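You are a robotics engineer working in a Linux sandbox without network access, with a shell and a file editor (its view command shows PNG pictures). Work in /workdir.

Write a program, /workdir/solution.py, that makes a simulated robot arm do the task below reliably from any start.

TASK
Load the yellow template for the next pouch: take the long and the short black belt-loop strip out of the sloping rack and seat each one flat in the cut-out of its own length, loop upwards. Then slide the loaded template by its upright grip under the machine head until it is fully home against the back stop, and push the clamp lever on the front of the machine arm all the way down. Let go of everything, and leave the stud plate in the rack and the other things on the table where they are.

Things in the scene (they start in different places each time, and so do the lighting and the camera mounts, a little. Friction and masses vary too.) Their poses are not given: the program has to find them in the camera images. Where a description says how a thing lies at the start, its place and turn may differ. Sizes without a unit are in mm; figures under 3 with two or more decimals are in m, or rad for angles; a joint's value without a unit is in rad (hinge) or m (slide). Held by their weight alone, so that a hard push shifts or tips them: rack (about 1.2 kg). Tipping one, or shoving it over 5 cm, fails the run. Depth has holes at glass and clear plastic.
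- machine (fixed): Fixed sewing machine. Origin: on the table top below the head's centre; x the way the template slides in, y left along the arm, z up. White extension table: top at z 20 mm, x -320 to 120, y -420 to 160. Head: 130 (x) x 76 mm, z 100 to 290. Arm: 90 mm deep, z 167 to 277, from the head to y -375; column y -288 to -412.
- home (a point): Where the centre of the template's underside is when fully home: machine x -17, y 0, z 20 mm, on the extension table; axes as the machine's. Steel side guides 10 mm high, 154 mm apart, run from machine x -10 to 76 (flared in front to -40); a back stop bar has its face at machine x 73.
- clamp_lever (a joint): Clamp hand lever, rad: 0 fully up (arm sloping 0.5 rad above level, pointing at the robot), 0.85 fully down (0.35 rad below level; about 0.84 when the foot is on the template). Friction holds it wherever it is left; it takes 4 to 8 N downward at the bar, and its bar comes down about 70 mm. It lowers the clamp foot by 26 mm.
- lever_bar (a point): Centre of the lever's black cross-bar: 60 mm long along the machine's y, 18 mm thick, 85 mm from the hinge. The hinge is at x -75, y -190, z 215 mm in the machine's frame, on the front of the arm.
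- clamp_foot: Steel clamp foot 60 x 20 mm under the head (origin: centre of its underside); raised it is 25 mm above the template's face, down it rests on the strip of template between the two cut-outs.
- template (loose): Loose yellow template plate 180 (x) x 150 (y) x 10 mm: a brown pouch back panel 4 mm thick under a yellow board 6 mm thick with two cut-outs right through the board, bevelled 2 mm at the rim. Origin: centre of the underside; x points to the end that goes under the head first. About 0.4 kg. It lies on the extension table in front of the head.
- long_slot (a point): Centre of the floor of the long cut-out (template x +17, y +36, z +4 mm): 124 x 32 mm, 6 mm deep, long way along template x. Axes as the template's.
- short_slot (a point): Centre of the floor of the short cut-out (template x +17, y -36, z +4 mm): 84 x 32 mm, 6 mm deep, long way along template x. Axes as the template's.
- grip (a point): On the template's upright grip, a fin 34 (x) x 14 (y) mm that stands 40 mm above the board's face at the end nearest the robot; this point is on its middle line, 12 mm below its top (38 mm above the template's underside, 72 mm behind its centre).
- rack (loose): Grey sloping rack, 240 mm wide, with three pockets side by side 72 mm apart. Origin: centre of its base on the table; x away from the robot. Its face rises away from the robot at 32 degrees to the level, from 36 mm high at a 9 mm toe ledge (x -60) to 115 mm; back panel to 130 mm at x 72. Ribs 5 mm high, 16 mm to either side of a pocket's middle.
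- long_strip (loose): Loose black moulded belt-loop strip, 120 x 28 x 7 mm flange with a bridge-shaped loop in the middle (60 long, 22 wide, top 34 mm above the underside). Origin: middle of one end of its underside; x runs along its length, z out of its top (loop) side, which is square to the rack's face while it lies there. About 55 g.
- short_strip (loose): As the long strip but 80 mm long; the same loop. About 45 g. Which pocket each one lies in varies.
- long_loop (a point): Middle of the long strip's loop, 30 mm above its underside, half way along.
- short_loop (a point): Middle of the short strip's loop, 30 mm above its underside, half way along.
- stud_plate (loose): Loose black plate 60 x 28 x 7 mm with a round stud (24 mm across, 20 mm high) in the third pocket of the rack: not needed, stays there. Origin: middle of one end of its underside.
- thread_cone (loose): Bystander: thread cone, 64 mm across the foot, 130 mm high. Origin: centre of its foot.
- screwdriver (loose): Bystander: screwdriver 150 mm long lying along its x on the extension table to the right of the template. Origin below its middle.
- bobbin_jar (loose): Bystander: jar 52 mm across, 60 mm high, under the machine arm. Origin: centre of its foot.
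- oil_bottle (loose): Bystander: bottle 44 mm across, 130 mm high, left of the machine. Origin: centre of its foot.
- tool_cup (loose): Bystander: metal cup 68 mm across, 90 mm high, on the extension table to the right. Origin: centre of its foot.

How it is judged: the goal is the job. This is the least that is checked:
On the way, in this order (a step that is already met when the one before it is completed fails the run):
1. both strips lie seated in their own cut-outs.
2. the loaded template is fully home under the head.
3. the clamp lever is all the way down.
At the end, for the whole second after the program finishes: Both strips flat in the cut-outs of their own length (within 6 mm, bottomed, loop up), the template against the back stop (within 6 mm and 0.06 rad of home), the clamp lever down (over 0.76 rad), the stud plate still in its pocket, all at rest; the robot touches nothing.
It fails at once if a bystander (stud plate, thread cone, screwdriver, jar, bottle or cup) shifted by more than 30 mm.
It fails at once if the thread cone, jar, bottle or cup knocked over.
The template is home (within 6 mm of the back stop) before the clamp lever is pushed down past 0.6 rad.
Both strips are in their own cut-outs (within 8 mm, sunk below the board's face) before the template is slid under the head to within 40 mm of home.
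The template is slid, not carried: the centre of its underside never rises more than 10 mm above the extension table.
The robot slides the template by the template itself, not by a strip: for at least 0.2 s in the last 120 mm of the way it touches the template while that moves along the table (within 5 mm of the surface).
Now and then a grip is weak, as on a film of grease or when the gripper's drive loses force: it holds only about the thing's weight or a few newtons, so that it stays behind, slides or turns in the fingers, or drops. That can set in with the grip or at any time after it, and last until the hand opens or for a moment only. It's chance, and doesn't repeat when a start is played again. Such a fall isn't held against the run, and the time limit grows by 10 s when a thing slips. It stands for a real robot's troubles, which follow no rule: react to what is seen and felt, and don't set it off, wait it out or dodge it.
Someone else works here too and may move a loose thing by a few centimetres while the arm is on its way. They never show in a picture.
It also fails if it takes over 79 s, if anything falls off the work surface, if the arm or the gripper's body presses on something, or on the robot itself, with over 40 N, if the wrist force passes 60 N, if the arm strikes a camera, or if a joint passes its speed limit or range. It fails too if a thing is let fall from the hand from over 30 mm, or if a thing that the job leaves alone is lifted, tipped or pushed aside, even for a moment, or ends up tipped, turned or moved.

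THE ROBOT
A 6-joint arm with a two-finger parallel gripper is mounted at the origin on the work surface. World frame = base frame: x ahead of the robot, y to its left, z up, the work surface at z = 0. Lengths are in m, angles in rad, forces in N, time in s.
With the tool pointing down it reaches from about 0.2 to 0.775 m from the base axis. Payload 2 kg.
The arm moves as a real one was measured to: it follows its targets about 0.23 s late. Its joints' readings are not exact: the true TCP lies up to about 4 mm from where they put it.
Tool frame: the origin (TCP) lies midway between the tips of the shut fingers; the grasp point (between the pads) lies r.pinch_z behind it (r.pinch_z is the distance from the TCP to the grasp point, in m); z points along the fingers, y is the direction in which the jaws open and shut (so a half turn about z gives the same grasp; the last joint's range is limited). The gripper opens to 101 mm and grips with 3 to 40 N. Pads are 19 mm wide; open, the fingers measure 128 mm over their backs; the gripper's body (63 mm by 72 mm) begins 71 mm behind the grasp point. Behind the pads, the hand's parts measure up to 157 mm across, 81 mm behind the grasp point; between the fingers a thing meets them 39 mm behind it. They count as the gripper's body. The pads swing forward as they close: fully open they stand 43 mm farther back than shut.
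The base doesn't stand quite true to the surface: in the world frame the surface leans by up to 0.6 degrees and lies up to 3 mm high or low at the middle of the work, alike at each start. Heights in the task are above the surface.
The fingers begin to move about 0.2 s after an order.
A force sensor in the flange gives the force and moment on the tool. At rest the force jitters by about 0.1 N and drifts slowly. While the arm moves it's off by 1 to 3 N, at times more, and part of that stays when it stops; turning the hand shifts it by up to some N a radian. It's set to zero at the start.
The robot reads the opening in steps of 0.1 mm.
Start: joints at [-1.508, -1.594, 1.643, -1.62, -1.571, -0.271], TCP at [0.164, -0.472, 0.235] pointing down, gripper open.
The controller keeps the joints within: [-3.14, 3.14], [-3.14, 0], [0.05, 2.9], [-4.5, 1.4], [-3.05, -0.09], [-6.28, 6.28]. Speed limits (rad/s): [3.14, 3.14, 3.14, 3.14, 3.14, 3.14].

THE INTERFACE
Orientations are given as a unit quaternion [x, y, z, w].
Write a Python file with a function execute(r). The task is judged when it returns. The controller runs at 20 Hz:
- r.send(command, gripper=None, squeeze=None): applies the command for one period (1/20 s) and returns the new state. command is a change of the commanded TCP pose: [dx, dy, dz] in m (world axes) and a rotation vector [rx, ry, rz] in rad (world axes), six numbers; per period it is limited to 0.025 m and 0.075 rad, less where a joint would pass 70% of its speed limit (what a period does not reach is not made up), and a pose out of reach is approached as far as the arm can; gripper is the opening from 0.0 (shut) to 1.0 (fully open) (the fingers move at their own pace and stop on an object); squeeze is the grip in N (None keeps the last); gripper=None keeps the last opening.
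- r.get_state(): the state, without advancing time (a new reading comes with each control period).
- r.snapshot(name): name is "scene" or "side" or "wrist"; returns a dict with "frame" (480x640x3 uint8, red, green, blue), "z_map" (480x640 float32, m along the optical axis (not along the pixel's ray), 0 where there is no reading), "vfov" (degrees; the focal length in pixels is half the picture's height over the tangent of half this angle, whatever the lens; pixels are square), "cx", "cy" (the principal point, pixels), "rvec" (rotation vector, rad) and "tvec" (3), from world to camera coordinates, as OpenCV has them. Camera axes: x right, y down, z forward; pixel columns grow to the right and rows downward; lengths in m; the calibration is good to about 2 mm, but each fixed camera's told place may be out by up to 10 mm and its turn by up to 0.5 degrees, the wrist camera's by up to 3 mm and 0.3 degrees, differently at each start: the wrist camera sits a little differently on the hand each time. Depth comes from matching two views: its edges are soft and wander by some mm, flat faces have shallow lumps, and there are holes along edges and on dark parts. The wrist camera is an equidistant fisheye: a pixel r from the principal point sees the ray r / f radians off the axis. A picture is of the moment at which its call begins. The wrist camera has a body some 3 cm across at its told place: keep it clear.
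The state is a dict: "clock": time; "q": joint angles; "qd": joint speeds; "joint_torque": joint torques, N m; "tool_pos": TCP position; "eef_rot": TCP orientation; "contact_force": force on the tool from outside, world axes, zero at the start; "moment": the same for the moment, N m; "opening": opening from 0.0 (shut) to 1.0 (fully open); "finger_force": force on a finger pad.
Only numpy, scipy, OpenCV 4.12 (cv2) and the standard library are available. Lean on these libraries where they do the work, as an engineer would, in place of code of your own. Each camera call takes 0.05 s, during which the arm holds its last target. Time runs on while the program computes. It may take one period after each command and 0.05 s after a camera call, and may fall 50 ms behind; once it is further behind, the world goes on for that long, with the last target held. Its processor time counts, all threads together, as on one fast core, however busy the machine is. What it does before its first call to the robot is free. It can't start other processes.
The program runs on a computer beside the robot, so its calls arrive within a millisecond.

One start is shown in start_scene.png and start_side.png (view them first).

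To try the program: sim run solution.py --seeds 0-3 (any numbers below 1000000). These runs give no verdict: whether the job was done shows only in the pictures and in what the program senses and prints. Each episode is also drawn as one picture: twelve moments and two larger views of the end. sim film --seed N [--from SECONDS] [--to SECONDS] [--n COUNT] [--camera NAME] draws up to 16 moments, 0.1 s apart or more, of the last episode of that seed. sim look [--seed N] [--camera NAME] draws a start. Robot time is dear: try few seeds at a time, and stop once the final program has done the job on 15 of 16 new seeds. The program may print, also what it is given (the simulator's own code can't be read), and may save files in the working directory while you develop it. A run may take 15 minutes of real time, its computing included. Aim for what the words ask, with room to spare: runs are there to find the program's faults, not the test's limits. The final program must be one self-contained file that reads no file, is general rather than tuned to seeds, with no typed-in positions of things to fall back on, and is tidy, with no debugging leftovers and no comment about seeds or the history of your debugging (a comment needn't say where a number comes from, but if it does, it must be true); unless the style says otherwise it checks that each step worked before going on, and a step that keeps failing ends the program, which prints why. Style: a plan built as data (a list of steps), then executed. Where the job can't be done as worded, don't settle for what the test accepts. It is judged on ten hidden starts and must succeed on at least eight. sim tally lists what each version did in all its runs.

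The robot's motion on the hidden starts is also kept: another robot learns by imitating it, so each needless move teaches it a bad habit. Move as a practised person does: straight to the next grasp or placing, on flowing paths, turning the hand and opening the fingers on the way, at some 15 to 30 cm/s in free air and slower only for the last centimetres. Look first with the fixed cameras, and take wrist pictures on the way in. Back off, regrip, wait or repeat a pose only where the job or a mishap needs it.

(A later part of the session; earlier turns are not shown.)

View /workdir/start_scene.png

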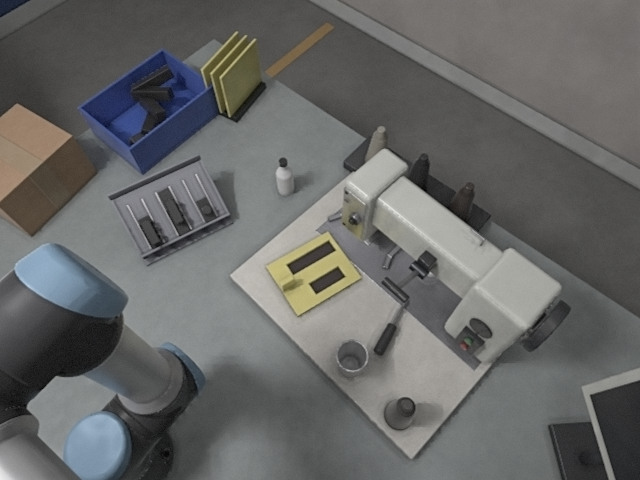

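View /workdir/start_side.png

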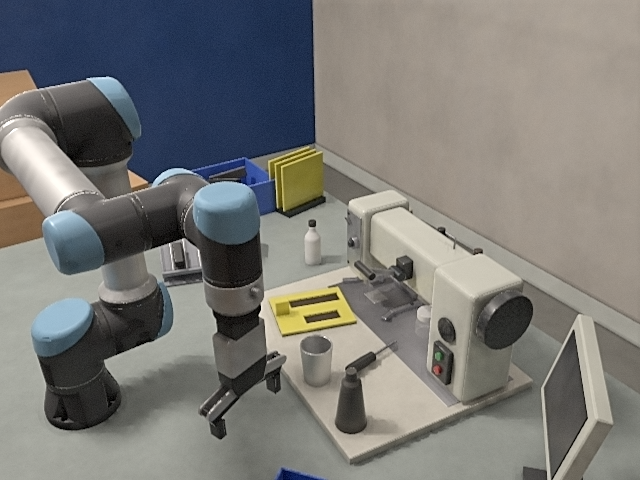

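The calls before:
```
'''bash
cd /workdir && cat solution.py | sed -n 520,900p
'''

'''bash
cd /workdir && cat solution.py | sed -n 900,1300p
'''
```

```text
def strip_match(view, strip, frames):
    """How well depth bears out a strip at each of some frames that are seen from about the same side."""
    faces, edges = strip_in_sight(strip, to_local(frames[len(frames) // 2], view.eye))
    on = view.overshoot(place_all(frames, faces[:, 0]))
    beside = view.overshoot(place_all(frames, edges[:, 0] + 0.005 * edges[:, 1]))
    return (np.abs(on) < 0.004).mean(axis=1) - (on > 0.008).mean(axis=1) - (np.abs(beside) < 0.003).mean(axis=1)


def strip_likeness(view, strip, frames):
    """Like strip_match, but it also asks for a dark outline, which tells a strip from other things."""
    faces, edges = strip_in_sight(strip, to_local(frames[len(frames) // 2], view.eye), step=1.0)
    on = view.overshoot(place_all(frames, faces[::3, 0]))
    inner, outer = (view.read(view.brightness, place_all(frames, edges[:, 0] + side * edges[:, 1]))
                    for side in (-0.0025, 0.0025))
    return (np.abs(on) < 0.005).mean(axis=1) * (outer > 1.25 * inner).mean(axis=1)


def best_placing(rate, turn, origins):
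    """The best rating, and its frame, among frames turned like `turn` at the given origins."""
    frames = np.tile(turn, (len(origins), 1, 1))
    frames[:, :3, 3] = origins
    ratings = rate(frames)
    return ratings.max(), frames[ratings.argmax()]


def underhang(strip, frame):
    """How far a strip turned like `frame` reaches below its own origin."""
    corners = np.array([corner for block in strip_model(strip)[0] for corner in itertools.product(*block.T)])
    return -(corners @ frame[2, :3]).min()


def settle_strip(view, strip, frame, turn):
    """Refine the frame of an upright strip that may be turned this much; None if it is not borne out."""
    frame, match = fit_strip(view, strip, frame, [0.005, 0.003, 0.005, turn, turn, turn])
    return frame if match > 0.45 else None


def find_standing_strip(view, strip, guess):
    """Find an upright strip near a guess and in the same plane; None if it is not well seen."""
    frame, score = find_loop(view, guess, (0.04, 0.04), np.linspace(-0.3, 0.3, 11))
    return settle_strip(view, strip, frame, 0.05) if score > 0.55 else None


def find_racked_strip(view, strip, face, guess):
    """Find the strip in any pocket, nearest the guess first: its loop is half its length from the toe."""
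    for pockets in (0, 1, -1, 2, -2):
        pocket = face @ pose(strip.half[0], offset(face, guess)[1] + pockets * POCKET_PITCH)
        frame, score = find_loop(view, pocket, (0.025, 0.04), [0.0])
        if score > 0.6 and abs(offset(pocket, frame)[0]) < 0.01:
            return settle_strip(view, strip, frame, 0.003)
    return None


def find_held_strip(view, strip, guess):
    """Fit the strip between the fingers, where it can slide or turn about y; None if it is not there."""
    freedom = [0.005, 0.0001, 0.005, 0.0002, 0.1, 0.0002]
    frame, match = fit_strip(view, strip, guess, freedom)
    if match < 0.65:
        shifts = grid(np.linspace(-0.02, 0.02, 9), np.linspace(-0.015, 0.005, 5), 0.0).reshape(-1, 3)[:, [0, 2, 1]]
        turned = (guess @ pose(z=LOOP_TOP, lean=lean) @ pose(z=-LOOP_TOP) for lean in np.linspace(-0.72, 0.72, 13))
        rate = functools.partial(strip_match, view, strip)
        _, start = max((best_placing(rate, turn, to_world(turn, shifts)) for turn in turned), key=lambda b: b[0])
        frame, match = max((frame, match), fit_strip(view, strip, start, freedom), key=lambda f: f[1])
    return frame if match > 0.4 else None


def over_rack(rack_face, points):
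    local = to_local(rack_face, points)
    return inside(local[..., 0] - 0.07, local[..., 1], (0.085, 0.13))


def find_lumps(view, centre, rack_face, surroundings, cell=0.004, reach=0.2):
    """Things round `centre` that stand out and are new, or dark on the rack: the ground points under each."""
    ticks = np.arange(-reach, reach, cell)
    cells = grid(centre[0] + ticks, centre[1] + ticks, np.nan)
    points = view.cloud().reshape(-1, 3)
    points = points[(np.abs(points[:, :2] - centre[:2]) < reach - cell).all(axis=1) & (points[:, 2] < 0.14)]
    index = np.rint((points[:, :2] - cells[0, 0, :2]) / cell).astype(int)
    np.fmax.at(cells[..., 2], tuple(index.T), points[:, 2])
    unseen = np.isnan(cells[..., 2])
    cells[..., 2] = cells[..., 2][tuple(ndimage.distance_transform_edt(unseen, return_indices=True)[1])]
    dark = view.read(view.brightness, cells) < 0.75 * np.median(view.brightness)
    odd = np.where(over_rack(rack_face, cells), dark, surroundings.is_new(cells))
    ground = ndimage.grey_opening(cells[..., 2], 12)
    lumps = ndimage.binary_dilation(odd & ~unseen & (cells[..., 2] > ground + 0.011))
    cells[..., 2] = ground
    return [cells[lump] for lump in blobs(lumps, 60)]


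def find_fallen_strip(view, strip, lumps, rack_face, other):
    """The strip, lying any way up, that one of the lumps is most like; None if none is like enough."""
    rate = functools.partial(strip_likeness, view, strip)
    body = pose(z=LOOP_TOP / 2)
    best = 0.0, None
    for lump in lumps:
        middle = np.median(lump, axis=0)
        if over_rack(rack_face, middle):
            ground, enough = rack_face @ pose(z=0.002), 0.5
        elif middle[2] < TABLE_TOP + BOARD_TOP + 0.015:
            ground, enough = pose(z=middle[2]), 0.25
        else:
            continue
        spots = to_local(ground, lump[::1 + len(lump) // 250]) * [1, 1, 0]
        starts = []
        for roll, yaw in itertools.product((0, SIDE_ROLL, -SIDE_ROLL, np.pi), np.arange(0, np.pi, np.pi / 16)):
            rest = pose(yaw=yaw, roll=roll)
            origins = spots + [0, 0, underhang(strip, rest)]
            starts.append(best_placing(rate, ground @ rest, to_world(ground, origins)))
        for _, start in sorted(starts, key=lambda start: -start[0])[:8]:
            freedom = [0.01, 0.01, 0.01, 0.1, 0.1, 0.15]
            frame, match = fit_strip(view, strip, start, freedom, (0.008, 0.005, 0.003, 0.002))
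            lying = np.linalg.inv(ground) @ frame
            sunk = lying[2, 3] - underhang(strip, lying) < -0.012
            likeness = rate(frame[None])[0]
            plausible = match > 0.3 and not sunk and distance(frame @ body, other @ body) > 0.03
            if plausible and likeness > enough and likeness + match > best[0]:
                best = likeness + match, frame
    return best[1]


def lever_bar(machine, angle):
    """The centre of the lever's bar at a lever angle, with the machine's axes."""
    rise = LEVER_RISE - angle
    return machine @ pose(HINGE[0] - LEVER_LENGTH * np.cos(rise), HINGE[1], HINGE[2] + LEVER_LENGTH * np.sin(rise))


def find_lever_angle(view, machine):
    """The lever's angle, from the depth of its bar on either side of the stem; None if it is not seen."""
    angles = np.arange(-0.1, 1.0, 0.02)
    along = np.array([(0, side * y, 0) for side in (-1, 1) for y in np.linspace(0.01, 0.025, 6)])
    axes = np.array([to_world(lever_bar(machine, angle), along) for angle in angles])
    misses = np.linalg.norm(view.surface(axes) - axes, axis=2) - BAR_RADIUS
    agreement = np.nan_to_num(np.exp(-(misses / 0.004) ** 2) * (view.overshoot(axes) < 0)).mean(axis=1)
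    if agreement.max() < 0.3:
        return None
    return np.average(angles, weights=agreement * (agreement > 0.6 * agreement.max()))


# ---------------------------------------------------------------- the arm

def jacobian(joints, tcp):
    """The TCP's velocity and the hand's rate of turn per unit speed of each joint."""
    frame, columns = np.eye(4), []
    for angle, (d, a, alpha) in zip(joints, LINKS):
        axis = frame[:3, 2]
        columns.append(np.r_[np.cross(axis, tcp - frame[:3, 3]), axis])
        frame = frame @ pose(a * np.cos(angle), a * np.sin(angle), d, yaw=angle, roll=alpha)
    return np.array(columns).T


class Arm:
    """Moves the hand along smooth curves.

    The hand's frame is the tool's turned half round about y: z runs back along the fingers and the
    wrist camera sits at -x, so a hand at pose(..., yaw=0, lean=0) points down with the camera behind it.
    """

    def __init__(self, robot):
        self.robot = robot
        self.state = robot.get_state()
        self.opening, self.squeeze = None, None
        self.command = self.hand
        self.halt(self.command)

    @property
    def hand(self):
        frame = pose(*self.state["tool_pos"])
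        frame[:3, :3] = Rotation.from_quat(self.state["eef_rot"]).as_matrix() @ np.diag([-1, 1, -1])
        return frame

    @property
    def lead(self):
        """The point on the path that the command, and behind it the hand, is following."""
        return pose(*self.trail[-1])

    @property
    def gap(self):
        return self.state["opening"] * FULL_OPENING

    @property
    def force(self):
        return np.asarray(self.state["contact_force"])

    def set_fingers(self, gap, squeeze=None):
        self.opening, self.squeeze = gap / FULL_OPENING, squeeze

    def halt(self, at):
        """Abandon the move under way and stop at the given frame."""
        self.trail = collections.deque([coords(at)] * SMOOTHING, SMOOTHING)
        self.speed = 0.0

    def tick(self, lead=None):
        """One control period: head for the mean of the last few lead points, within the speed limits."""
        self.trail.append(self.trail[-1] if lead is None else lead)
        now, aim = coords(self.command), np.mean(self.trail, axis=0)
        twist = self.twist_to(pose(*aim))
        joints = np.asarray(self.state["q"]) + LAG * np.asarray(self.state["qd"])
        joint_step = np.linalg.lstsq(jacobian(joints, self.command[:3, 3]), twist, rcond=None)[0]
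        excess = max(1.0, np.linalg.norm(twist[:3]) / MAX_STEP, TURN_RADIUS * np.linalg.norm(twist[3:]) / MAX_STEP,
                     np.abs(joint_step).max() / MAX_JOINT_STEP)
        target = pose(*now + (aim - now) / excess)
        self.state = self.robot.send(self.twist_to(target), gripper=self.opening, squeeze=self.squeeze)
        self.command = target
        self.speed /= excess ** 0.25

    def twist_to(self, target):
        turn = Rotation.from_matrix(target[:3, :3] @ self.command[:3, :3].T).as_rotvec()
        return np.r_[target[:3, 3] - self.command[:3, 3], turn]

    def resync(self):
        """At rest and unloaded: if the controller has dropped part of a command, adopt the hand's true pose."""
        if distance(self.hand, self.command) > 0.002:
            self.command = self.hand
            self.halt(self.command)

    def sweep(self, route, speed, arrive=0.0, stop=None):
        """Follow the Bezier curve through the control frames route(), which may change on the way.

        Returns True as soon as stop() does, and False at the curve's end, passed at speed `arrive`.
        """
        start, progress = self.trail[-1], 0.0
        while progress < 1:
            curve = BPoly(np.array([start] + [coords(frame) for frame in route()])[:, None], [0, 1])
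            ahead = np.linspace(progress, 1, 60)
            steps = np.diff(curve(ahead), axis=0)
            shifts, turns = np.linalg.norm(steps[:, :3], axis=1), np.linalg.norm(steps[:, 3:], axis=1)
            arc = np.r_[0, np.cumsum(np.maximum(shifts, TURN_RADIUS * turns))]
            self.speed = min(speed, self.speed + ACCELERATION * PERIOD, np.sqrt(arrive ** 2 + 2 * BRAKING * arc[-1]))
            travel = self.speed * PERIOD
            progress = 1.0 if travel >= arc[-1] else np.interp(travel, arc, ahead)
            self.tick(curve(progress))
            if stop and stop():
                return True
        self.speed = min(self.speed, arrive)
        return False

    def move(self, goal, speed, arrive=0.0, stop=None):
        return self.sweep(lambda: [goal], speed, arrive, stop)

    def wait(self, seconds, stop=None):
        """Let the move under way run out. Returns True as soon as stop() does."""
        self.speed = 0.0
        for _ in range(round(seconds / PERIOD)):
            self.tick()
            if stop and stop():
                return True
        return False


# ---------------------------------------------------------------- standing a fallen strip up

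class Surroundings:
    """What stood where, and what space was free, when the scene camera looked at the start."""

    def __init__(self, points, camera):
        points = points[np.hypot(points[:, 0], points[:, 1]) > 0.3]
        self.points = points
        self.surfaces = cKDTree(points)
        self.obstacles = cKDTree(points[points[:, 2] > 0.045])
        self.spheres = np.array([(*camera, 0.022), (0, 0.04, 0.07, 0.03), (0, -0.04, 0.07, 0.03)]
                                + [(0, 0, z, 0.045) for z in np.arange(0.1, 0.35, 0.04)])

    def is_new(self, points):
        return self.surfaces.query(points, distance_upper_bound=0.02)[0] > 0.009

    def admits(self, hand):
        """Whether the hand and its camera can come straight down to this frame, with the wrist in range."""
        centres = to_world(hand, self.spheres[:, :3]) + np.outer(np.arange(0, 0.13, 0.03), [0, 0, 1])[:, None]
        room = np.minimum(self.obstacles.query(centres)[0], centres[..., 2] - 0.01)
        return (room > self.spheres[:, 3]).all() and -2.2 < coords(hand)[3] < 2.9

    def bare_spots(self, near):
        """Points of the work surface within easy reach and with room all round, close to `near`."""
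        height, radius = np.abs(self.points[:, 2]), np.hypot(self.points[:, 0], self.points[:, 1])
        spots = self.points[(height < 0.012) & (radius > 0.36) & (radius < 0.6)][::3]
        spots = spots[cKDTree(self.points[self.points[:, 2] > 0.02, :2]).query(spots[:, :2])[0] > 0.085]
        return spots[np.argsort(np.linalg.norm(spots - near, axis=1))[:100:3]]


def plan_turn(strip, frame, hand, surroundings, spots, fumbles):
    """The shortest way to turn a fallen strip towards upright: (width gripped, grasp, release), or None.

    On its side it is gripped across the loop's ends and let go leaning so little that it falls upright;
    where the hand has no room to tilt for that, it is first just moved into the open. Upside down it
    is gripped across the flange and let go leaning so much that it falls on its side.
    Each fumbled grasp moves the first choice on to the next kind of grip.
    """
    # Each way is (width gripped, the hand in the strip's frame, the strip's roll when it is let go).
    if frame[2, 2] < -0.7:
        ways = [(2 * strip.half[1], pose(z=0.012, roll=np.pi), np.pi - 0.7)]
    else:
        frame = frame if frame[2, 1] > 0 else frame @ pose(yaw=np.pi)
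        endways = pose(z=-0.01, yaw=np.pi / 2)
        ways = [(2 * LOOP_HALF[0], pose(0, -0.003, 0.021, roll=0.35 - np.pi / 2) @ endways, 0.45),
                (LOOP_TOP, pose(0, -0.004, LOOP_TOP / 2, roll=-np.pi / 2), SIDE_ROLL),
                (2 * LOOP_HALF[0], pose(0, -0.003, 0.021, roll=-SIDE_ROLL) @ endways, SIDE_ROLL)]
    first = fumbles % len(ways)

    def effort(turn):
        stops = np.array([coords(stop) for stop in (hand, *turn[1:])])
        return np.linalg.norm(np.diff(stops[:, :4] * [1, 1, 1, TURN_RADIUS], axis=0), axis=1).sum()

    for width, grip, roll in ways[first:] + ways[:first]:
        lift = underhang(strip, pose(roll=roll))
        holds = [hold for hold in (grip, grip @ pose(yaw=np.pi)) if surroundings.admits(frame @ hold)]
        turns = [(width, frame @ hold, pose(x, y, z + lift, np.arctan2(y, x) + flip, roll=roll) @ hold)
                 for hold, (x, y, z), flip in itertools.product(holds, spots, (0, np.pi))]
        for turn in sorted(turns, key=effort):
            if surroundings.admits(turn[2]):
                return turn
    return None


# ---------------------------------------------------------------- the job

class StepFailed(Exception):
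    """A step's check did not pass. `resume` names a step to go back to, if not the usual one."""

    def __init__(self, reason, resume=None):
        super().__init__(reason)
        self.resume = resume


def require(found, what):
    if found is None:
        raise StepFailed(f"cannot see the {what}")
    return found


def facing_out(frame):
    """A strip is the same end for end: the one of its two frames whose x points away from the robot."""
    return frame if frame[:2, 0] @ frame[:2, 3] > 0 else frame @ pose(yaw=np.pi)


class Job:
    """The plan's steps, and what is known so far about where things are."""

    def __init__(self, robot):
        self.robot = robot
        self.arm = Arm(robot)
        self.mount = self.camera_error = None
        self.machine = self.template = self.rack_face = None
        self.machine_confirmed = False  # whether the wrist camera has fitted it yet
        self.scene = None  # the scene camera's points, in the machine's frame
        self.strips = {}  # where each strip was last seen
        self.racked, self.seated, self.lost = set(STRIPS), set(), set()
        self.carrying = None  # the strip in the fingers
        self.held = None  # the frame of what the fingers hold, in the hand's frame
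        self.fumbles = 0  # grasps of a fallen strip that have failed in a row
        self.way_out = []  # control frames that lead the next move clear of the last place

    # ------------------------------------------------------------ shared skills

    def look(self):
        """A wrist picture, and the hand's frame at that moment."""
        view = View(self.robot.snapshot("wrist"), fisheye=True)
        hand = view.frame @ np.linalg.inv(self.mount)
        view.frame[:3, 3] += hand[:3, :3] @ self.camera_error
        return view, hand

    def see_template(self, view):
        """Update the template's and, where its table's edges show, the machine's frame."""
        template = find_template(view, self.template, self.seated)
        if template is not None:
            self.template = template
            self.strips.update({strip: self.slot(strip) for strip in self.seated})
        machine = find_machine(view, self.machine)
        if machine is not None:
            self.machine, self.machine_confirmed = machine, True
        return template is not None

    def slot(self, strip):
        return self.template @ pose(*strip.slot, SLOT_FLOOR)

    def off_head(self, frame, by):
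        """The frame moved away from the machine's front, for paths that pass the head's corner."""
        return pose(*-by * self.machine[:3, 0]) @ frame

    def surroundings(self):
        return Surroundings(to_world(self.machine, self.scene), self.mount[:3, 3])
```

```text

    def watcher(self, observe, goal, check=None):
        """A stop function for Arm.sweep that calls observe() now and then once the hand nears goal()."""
        due = self.arm.state["clock"] + LOOK_INTERVAL

        def watch():
            nonlocal due
            if self.arm.state["clock"] >= due and distance(self.arm.hand, goal()) < LOOK_RANGE:
                observe()
                due = self.arm.state["clock"] + LOOK_INTERVAL
            return check and check()
        return watch

    def fly(self, route, observe, check=None):
        """Leave the last place and follow route() at travelling speed while observe() updates it."""
        way_out, self.way_out = self.way_out, []
        self.arm.sweep(lambda: way_out + route(), TRAVEL, CAREFUL, self.watcher(observe, lambda: route()[-1], check))

    def line_up(self, goal, observe, tolerance, what, check=None):
        """Confirm with a picture that the hand is heading for goal(); if not, correct it and look again."""
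        for _ in range(3):
            if observe() and distance(self.arm.lead, goal()) < tolerance:
                return
            self.arm.move(goal(), SLIDE, stop=check)
            self.arm.wait(LAG, check)
        raise StepFailed(f"cannot get a steady view of the {what}")

    def feeler(self, direction, limit):
        """A stop function that is true once the force against `direction` has grown by `limit`."""
        start = self.arm.force
        return lambda: (start - self.arm.force) @ direction > limit

    def lower_onto(self, grasp, observe, what):
        """Bring the open fingers down round a part at grasp(); back off if it moves or they land on it."""
        arm, aim = self.arm, grasp()
        bump = self.feeler(-aim[:3, 2], 12.0)
        watch = self.watcher(observe, grasp, lambda: bump() or distance(aim, grasp()) > 0.008)
        if arm.sweep(lambda: [grasp()], CAREFUL, stop=watch) or arm.wait(LAG, bump):
            arm.halt(arm.hand)
            arm.move(arm.hand @ pose(z=0.04), SLIDE)
            raise StepFailed(f"the {what} was not where the fingers came down")

    def touch_down(self, goal):
        """Lower the hand slowly to `goal`, stopping early if what it carries meets something."""
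        arm, touch = self.arm, self.feeler(np.array([0, 0, -1]), 7.0)
        if arm.move(goal, TOUCH, stop=touch) or arm.wait(LAG + 0.1, touch):
            arm.halt(arm.hand)

    def close_on(self, width, squeeze, what):
        """Close the fingers, and make sure that they hold a part of this width firmly."""
        arm = self.arm
        for _ in range(2):
            arm.set_fingers(0.0, squeeze)
            arm.wait(0.9, lambda: arm.gap < width + 0.002)
            arm.wait(2 * PERIOD)
            fits = abs(arm.gap - width) < 0.003
            if fits and arm.state["finger_force"] > 0.4 * squeeze:
                arm.resync()
                return
            self.release(width)
            if not fits:
                break
        raise StepFailed(f"no firm grip on the {what}")

    def release(self, width, play=FINGER_PLAY):
        self.carrying = None
        self.arm.set_fingers(width + play)
        self.arm.wait(0.8, lambda: self.arm.gap > width + play / 2)

    def check_carried(self, width):
        """Keep track of the carried strip, and fail the step if the fingers have closed on nothing."""
        strip = self.carrying
        if self.arm.gap < width - 0.005:
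            rise = self.arm.hand[2, 3] + 0.015 - self.arm.command[2, 3]
            self.arm.halt(pose(z=max(rise, 0.0)) @ self.arm.command)
            self.carrying = None
            self.lost.add(strip)
            raise StepFailed(f"the {strip.name} slipped out of the fingers")
        self.strips[strip] = self.arm.hand @ self.held

    def is_seated(self, strip):
        error = offset(self.slot(strip), self.strips[strip])
        return error[2] < 0.0018 and np.abs(error[:3]).max() < 0.006 and np.abs(error[4:]).max() < 0.1

    def check_seat(self, view, strip):
        """Fail the step if the picture shows that the strip is not in its seat."""
        loop = to_world(self.slot(strip), grid(np.linspace(-0.025, 0.025, 9), [-0.007, 0.0, 0.007], LOOP_TOP))
        if (view.overshoot(loop) < -0.025).mean() > 0.25:  # hidden by a finger or by the head
            return
        freedom = [0.005, 0.005, 0.005, 0.02, 0.05, 0.02]
        self.strips[strip], match = fit_strip(view, strip, self.slot(strip), freedom)
        if match < 0.4:
            self.lost.add(strip)
        if strip in self.lost or not self.is_seated(strip):
            self.seated.discard(strip)
            raise StepFailed(f"the {strip.name} does not lie flat in its cut-out", resume=f"pick the {strip.name}")

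    # ------------------------------------------------------------ after a mishap

    def recover(self, strip):
        """Find a lost strip, and stand it up if it has fallen over."""
        surroundings = self.surroundings()
        for _ in range(TRIES):
            self.find_lost(strip, surroundings)
            if self.strips[strip][2, 2] > 0.7:
                self.lost.discard(strip)
                return
            self.turn_over(strip, surroundings)
        raise StepFailed(f"the {strip.name} will not stand up")

    def find_lost(self, strip, surroundings):
        """Look for a strip round the place where it was last seen: from here first, then from above it."""
        arm, last = self.arm, self.strips[strip]
        other = LONG if strip is SHORT else SHORT
        above = pose(*last[:2, 3], 0.18, np.arctan2(last[1, 3], last[0, 3]), STRIP_LEAN / 2)
        arm.set_fingers(max(arm.opening * FULL_OPENING, 2 * LOOP_HALF[1] + FINGER_PLAY))
        lookouts = [above @ pose(-0.04), above @ pose(-0.1), above @ pose(-0.02, 0.07)]
        for lookout in lookouts if self.way_out else [arm.command] + lookouts:
            self.fly(lambda: [lookout], lambda: None)
            arm.wait(2 * LAG)
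            view, _ = self.look()
            self.see_template(view)
            face = find_rack_face(view, self.rack_face)
            found = None if face is None else find_racked_strip(view, strip, face, self.rack_face)
            if found is not None:
                self.racked.add(strip)
                break
            self.racked.discard(strip)
            found = find_standing_strip(view, strip, self.slot(strip) @ pose(z=0.003))
            if found is None:
                lumps = find_lumps(view, last[:3, 3], self.rack_face, surroundings)
                found = find_fallen_strip(view, strip, lumps, self.rack_face, self.strips[other])
            if found is not None:
                break
        self.strips[strip] = facing_out(require(found, f"lost {strip.name}"))

    def turn_over(self, strip, surroundings):
        """Pick up a fallen strip and set it down on a bare spot, a quarter turn nearer to upright."""
        arm = self.arm
        spots = surroundings.bare_spots((self.rack_face[:3, 3] + self.template[:3, 3]) / 2)
        turn = plan_turn(strip, self.strips[strip], arm.command, surroundings, spots, self.fumbles)
        if turn is None:
            raise StepFailed(f"the hand has no room to reach the fallen {strip.name}")
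        width, planned, release = turn
        grip, up = np.linalg.inv(self.strips[strip]) @ planned, pose(z=0.14)

        def observe():
            found, match = fit_strip(self.look()[0], strip, self.strips[strip], [0.005, 0.005, 0.005, 0.02, 0.02, 0.02])
            if match > 0.25:
                self.strips[strip] = found
            return match > 0.25

        def grasp(height=0.0):
            return self.strips[strip] @ grip @ pose(z=height)

        self.fumbles += 1
        arm.set_fingers(width + FINGER_PLAY)
        self.fly(lambda: [up @ planned, up @ planned, grasp(0.04)], lambda: None)
        self.line_up(lambda: grasp(0.04), observe, 0.006, f"fallen {strip.name}")
        self.lower_onto(grasp, lambda: None, strip.name)
        self.close_on(width, STRIP_SQUEEZE, strip.name)
        self.fumbles = 0
        self.carrying, self.held = strip, np.linalg.inv(grip)
        arm.sweep(lambda: [up @ planned, up @ release, pose(z=0.01) @ release], TRAVEL, TOUCH,
                  functools.partial(self.check_carried, width))
        self.touch_down(release)
        self.check_carried(width)
        self.release(width)
        self.way_out = [arm.command @ pose(z=0.1)] * 2

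    # ------------------------------------------------------------ steps

    def survey(self):
        """Find everything with the scene camera, and check the wrist camera against the fingers."""
        wrist = View(self.robot.snapshot("wrist"), fisheye=True)
        self.mount = np.linalg.inv(self.arm.hand) @ wrist.frame
        self.camera_error = wrist_camera_error(wrist, self.arm.hand)
        view = View(self.robot.snapshot("scene"), fisheye=False)
        level(view)
        self.machine = require(find_machine(view, require(spot_machine(view), "machine")), "machine's table edges")
        _, board = spot_plate(view, view.yellowness > 0.16 * view.brightness, TABLE_TOP + BOARD_TOP)
        self.template = require(find_template(view, require(board, "template") @ pose(z=TABLE_TOP)), "template")
        self.rack_face = require(find_rack_face(view), "rack")
        self.strips = sort_pockets(view, self.rack_face)
        self.scene = to_local(self.machine, view.cloud(2).reshape(-1, 3))

    def pick(self, strip):
        """Grip a strip by its loop, in the rack or wherever a mishap left it."""
        if strip in self.lost:
            self.recover(strip)
            if self.is_seated(strip):
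                self.seated.add(strip)
        if strip in self.seated or strip is self.carrying:
            return

        def observe():
            view, _ = self.look()
            if strip in self.racked:
                face = find_rack_face(view, self.strips[strip])
                if face is None:
                    return False
                self.rack_face = face
                found = find_racked_strip(view, strip, face, self.strips[strip])
            else:
                found = find_standing_strip(view, strip, self.strips[strip])
            if found is not None:
                self.strips[strip] = found
            return found is not None

        def grasp(height=0.0):
            return self.strips[strip] @ pose(z=0.014 + height, lean=STRIP_LEAN)

        if strip not in self.racked and not self.surroundings().admits(grasp()):
            raise StepFailed(f"the hand has no room to reach the {strip.name}")
        self.arm.set_fingers(2 * LOOP_HALF[1] + FINGER_PLAY)
        expected = self.strips[strip]
        standoff = np.clip(distance(self.arm.command, grasp()), 0.045, 0.14)
        try:
            self.fly(lambda: [grasp(standoff), grasp(0.045)], observe)
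            self.line_up(lambda: grasp(0.045), observe, 0.006, strip.name)
            self.lower_onto(grasp, observe, strip.name)
            self.close_on(2 * LOOP_HALF[1], STRIP_SQUEEZE, strip.name)
        except StepFailed:
            self.lost.add(strip)
            raise
        if strip in self.racked:
            self.racked.discard(strip)
            for other in self.racked:
                self.strips[other] = self.strips[strip] @ np.linalg.inv(expected) @ self.strips[other]
        self.carrying, self.held = strip, np.linalg.inv(grasp()) @ self.strips[strip]
        self.way_out = [grasp(0.08), pose(z=0.04) @ grasp(0.08)]

    def seat(self, strip):
        """Carry the strip to its cut-out, lower it to the floor, let go and see that it lies flat."""
        if strip in self.seated:
            return
        arm = self.arm
        check = functools.partial(self.check_carried, 2 * LOOP_HALF[1])

        def observe():
            view, hand = self.look()
            found = find_held_strip(view, strip, hand @ self.held)
            if found is not None:
                self.held = np.linalg.inv(hand) @ found
            return self.see_template(view) and found is not None

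        def goal(height=0.0):
            """The hand's frame for the strip this far above its seat, level if the hand may lean so."""
            lean = -coords(self.held)[4]
            tilt = np.clip(lean, 0.05, 0.8) - lean
            resting = pose(z=height + strip.half[0] * abs(np.sin(tilt)), lean=tilt)
            return self.slot(strip) @ resting @ np.linalg.inv(self.held)

        standoff = np.clip(0.6 * distance(arm.command, goal()), 0.05, 0.14)
        self.fly(lambda: [self.off_head(goal(standoff), standoff / 3), goal(0.03)], observe, check)
        self.line_up(lambda: goal(0.03), observe, 0.006, "strip and its cut-out", check)
        for _ in range(3):
            arm.move(goal(0.01), CAREFUL, TOUCH, check)
            self.line_up(lambda: goal(0.01), observe, 0.002, "strip and its cut-out", check)
            self.touch_down(goal())
            check()
            if offset(goal(), arm.hand)[2] < 0.002:
                break
        self.release(2 * LOOP_HALF[1])
        lifted = pose(z=0.08) @ arm.command
        self.way_out = [lifted, self.off_head(lifted, 0.06)]
        self.seated.add(strip)
        view, _ = self.look()
        self.see_template(view)
        self.check_seat(view, strip)

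    def grip_template(self):
        """Take the template by its fin, and see that both strips are still seated."""
        arm = self.arm

        def grasp(height=0.0):
            return self.template @ pose(*FIN, lean=FIN_LEAN) @ pose(z=height - self.robot.pinch_z)

        def observe():
            views.append(self.look()[0])
            return self.see_template(views[-1]) and self.machine_confirmed

        views = []
        arm.set_fingers(FIN_WIDTH + FINGER_PLAY)
        standoff = np.clip(distance(arm.command, grasp()), 0.04, 0.07)
        self.fly(lambda: [grasp(standoff), grasp(0.04)], observe)
        self.line_up(lambda: grasp(0.04), observe, 0.006, "template and the machine")
        if offset(self.machine, self.template)[0] + BOARD_HALF[0] < GUIDE_MOUTH:  # strips still within reach
            for strip in STRIPS:
                self.check_seat(views[-1], strip)
        self.lower_onto(grasp, observe, "template's grip")
        self.close_on(FIN_WIDTH, FIN_SQUEEZE, "template's grip")
        self.held = np.linalg.inv(grasp()) @ self.template

    def slide_home(self):
        """Square the template up in front of the guides and slide it in until the back stop is felt."""
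        arm = self.arm
        grip = self.held

        def give_up(reason):
            arm.halt(arm.hand)
            self.template = arm.hand @ self.held
            self.release(FIN_WIDTH, play=0.005)  # no wider: the fingers may be between the loops
            arm.move(arm.command @ pose(z=0.045), SLIDE)
            arm.wait(LAG)
            self.see_template(self.look()[0])
            raise StepFailed(reason)

        def observe():
            view, hand = self.look()
            template = find_template(view, hand @ self.held, self.seated)
            if template is not None:
                self.held = np.linalg.inv(hand) @ template

        def check():
            if arm.gap < FIN_WIDTH - 0.004 or arm.state["finger_force"] < 2.0 or distance(grip, self.held) > 0.008:
                give_up("the grip on the template gave way")
            if np.linalg.norm(arm.force - free) > 25.0:
                give_up("the template jammed")

        def goal(x):
            """The hand's frame for the template square on the machine's middle line, in its own plane."""
            slip = offset(grip, self.held)
            square = self.machine @ pose(x, 0, z, 0, lean, roll)
            return square @ np.linalg.inv(grip @ pose(slip[0], slip[1], yaw=slip[3]))

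        free = arm.force
        x, y, z, yaw, lean, roll = offset(self.machine, arm.command @ grip)
        if abs(y) + BOARD_HALF[0] * abs(yaw) > 0.006:
            x = min(x, GUIDE_MOUTH - BOARD_HALF[0] - 0.02)
        near = max(x, HOME_X - 0.003)
        stations = [x, x, x, x + 0.5 * (near - x), near]
        watch = self.watcher(observe, lambda: arm.hand, check)
        arm.sweep(lambda: [goal(station) for station in stations], SLIDE, CREEP, watch)
        arm.set_fingers(0.0, LIGHT_SQUEEZE)
        stop = self.feeler(self.machine[:3, 0], 5.0)
        felt = arm.move(goal(HOME_X + 0.008), CREEP, stop=stop) or arm.wait(LAG, stop)
        if not felt:
            give_up("the back stop was not felt")
        arm.halt(arm.hand)
        self.template = arm.hand @ self.held
        self.release(FIN_WIDTH)
        self.way_out = [arm.command @ pose(z=0.12)]

    def over_lever(self, angle, height=0.0):
        """The hand's frame with the shut fingertips on the bar, which rolls under them as it goes down."""
        return lever_bar(self.machine, angle) @ pose(BAR_RADIUS * (LEVER_DOWN / 2 - angle), 0, BAR_RADIUS + height)

    def reach_lever(self):
        """Rise to just above the lever's bar, seeing on the way that the template stayed home."""
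        arm = self.arm
        seen = []

        def observe():
            view, _ = self.look()
            if self.see_template(view):
                seen.append(self.template)
            return find_lever_angle(view, self.machine) is not None

        def shut_when_clear():
            if offset(self.machine, arm.hand)[2] > 0.1:
                arm.set_fingers(0.0, STRIP_SQUEEZE)

        def route():
            beside = self.over_lever(0, 0.06) @ pose(-0.05, 0.15, lean=0.2)
            return [beside, self.over_lever(0, 0.09), self.over_lever(0, 0.025)]

        self.fly(route, observe, shut_when_clear)
        self.line_up(lambda: route()[-1], observe, 0.005, "clamp lever")
        errors = [offset(self.machine @ pose(HOME_X), template) for template in seen[-3:]]
        x, y, _, yaw, _, _ = np.median(errors, axis=0) if errors else np.full(6, np.nan)
        if not (x > -0.004 and abs(y) < 0.005 and abs(yaw) < 0.05):
            self.way_out = route()[1::-1]
            raise StepFailed("the template was not seen to be home")

    def press_lever(self):
        """Push the bar down along its arc until it stops, lift off and see that it is down."""
        arm = self.arm
        down = -self.machine[:3, 2]
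        top, middle, nearly = (self.over_lever(angle) for angle in np.linspace(0, LEVER_DOWN - 0.06, 3))
        middle[:3, 3] += middle[:3, 3] - (top[:3, 3] + nearly[:3, 3]) / 2
        jam = self.feeler(down, 18.0)
        stopped = arm.move(top, CAREFUL, CAREFUL, jam) or arm.sweep(lambda: [middle, nearly], CAREFUL, CREEP, jam)
        stop = self.feeler(down, 7.0)
        if stopped or arm.move(self.over_lever(LEVER_DOWN + 0.08), CREEP, stop=stop) or arm.wait(LAG, stop):
            arm.halt(arm.hand)
        arm.move(pose(z=0.05) @ arm.hand, SLIDE)
        arm.wait(LAG + 0.1)
        angle = require(find_lever_angle(self.look()[0], self.machine), "clamp lever")
        if angle < LEVER_DOWN - 0.06:
            raise StepFailed(f"the lever stands at {angle:.2f} rad")


# ---------------------------------------------------------------- the plan

Step = collections.namedtuple("Step", "name action arguments back_to", defaults=((), None))

PLAN = [
    Step("survey the scene", Job.survey),
    Step("pick the short strip", Job.pick, (SHORT,)),
    Step("seat the short strip", Job.seat, (SHORT,), back_to="pick the short strip"),
```

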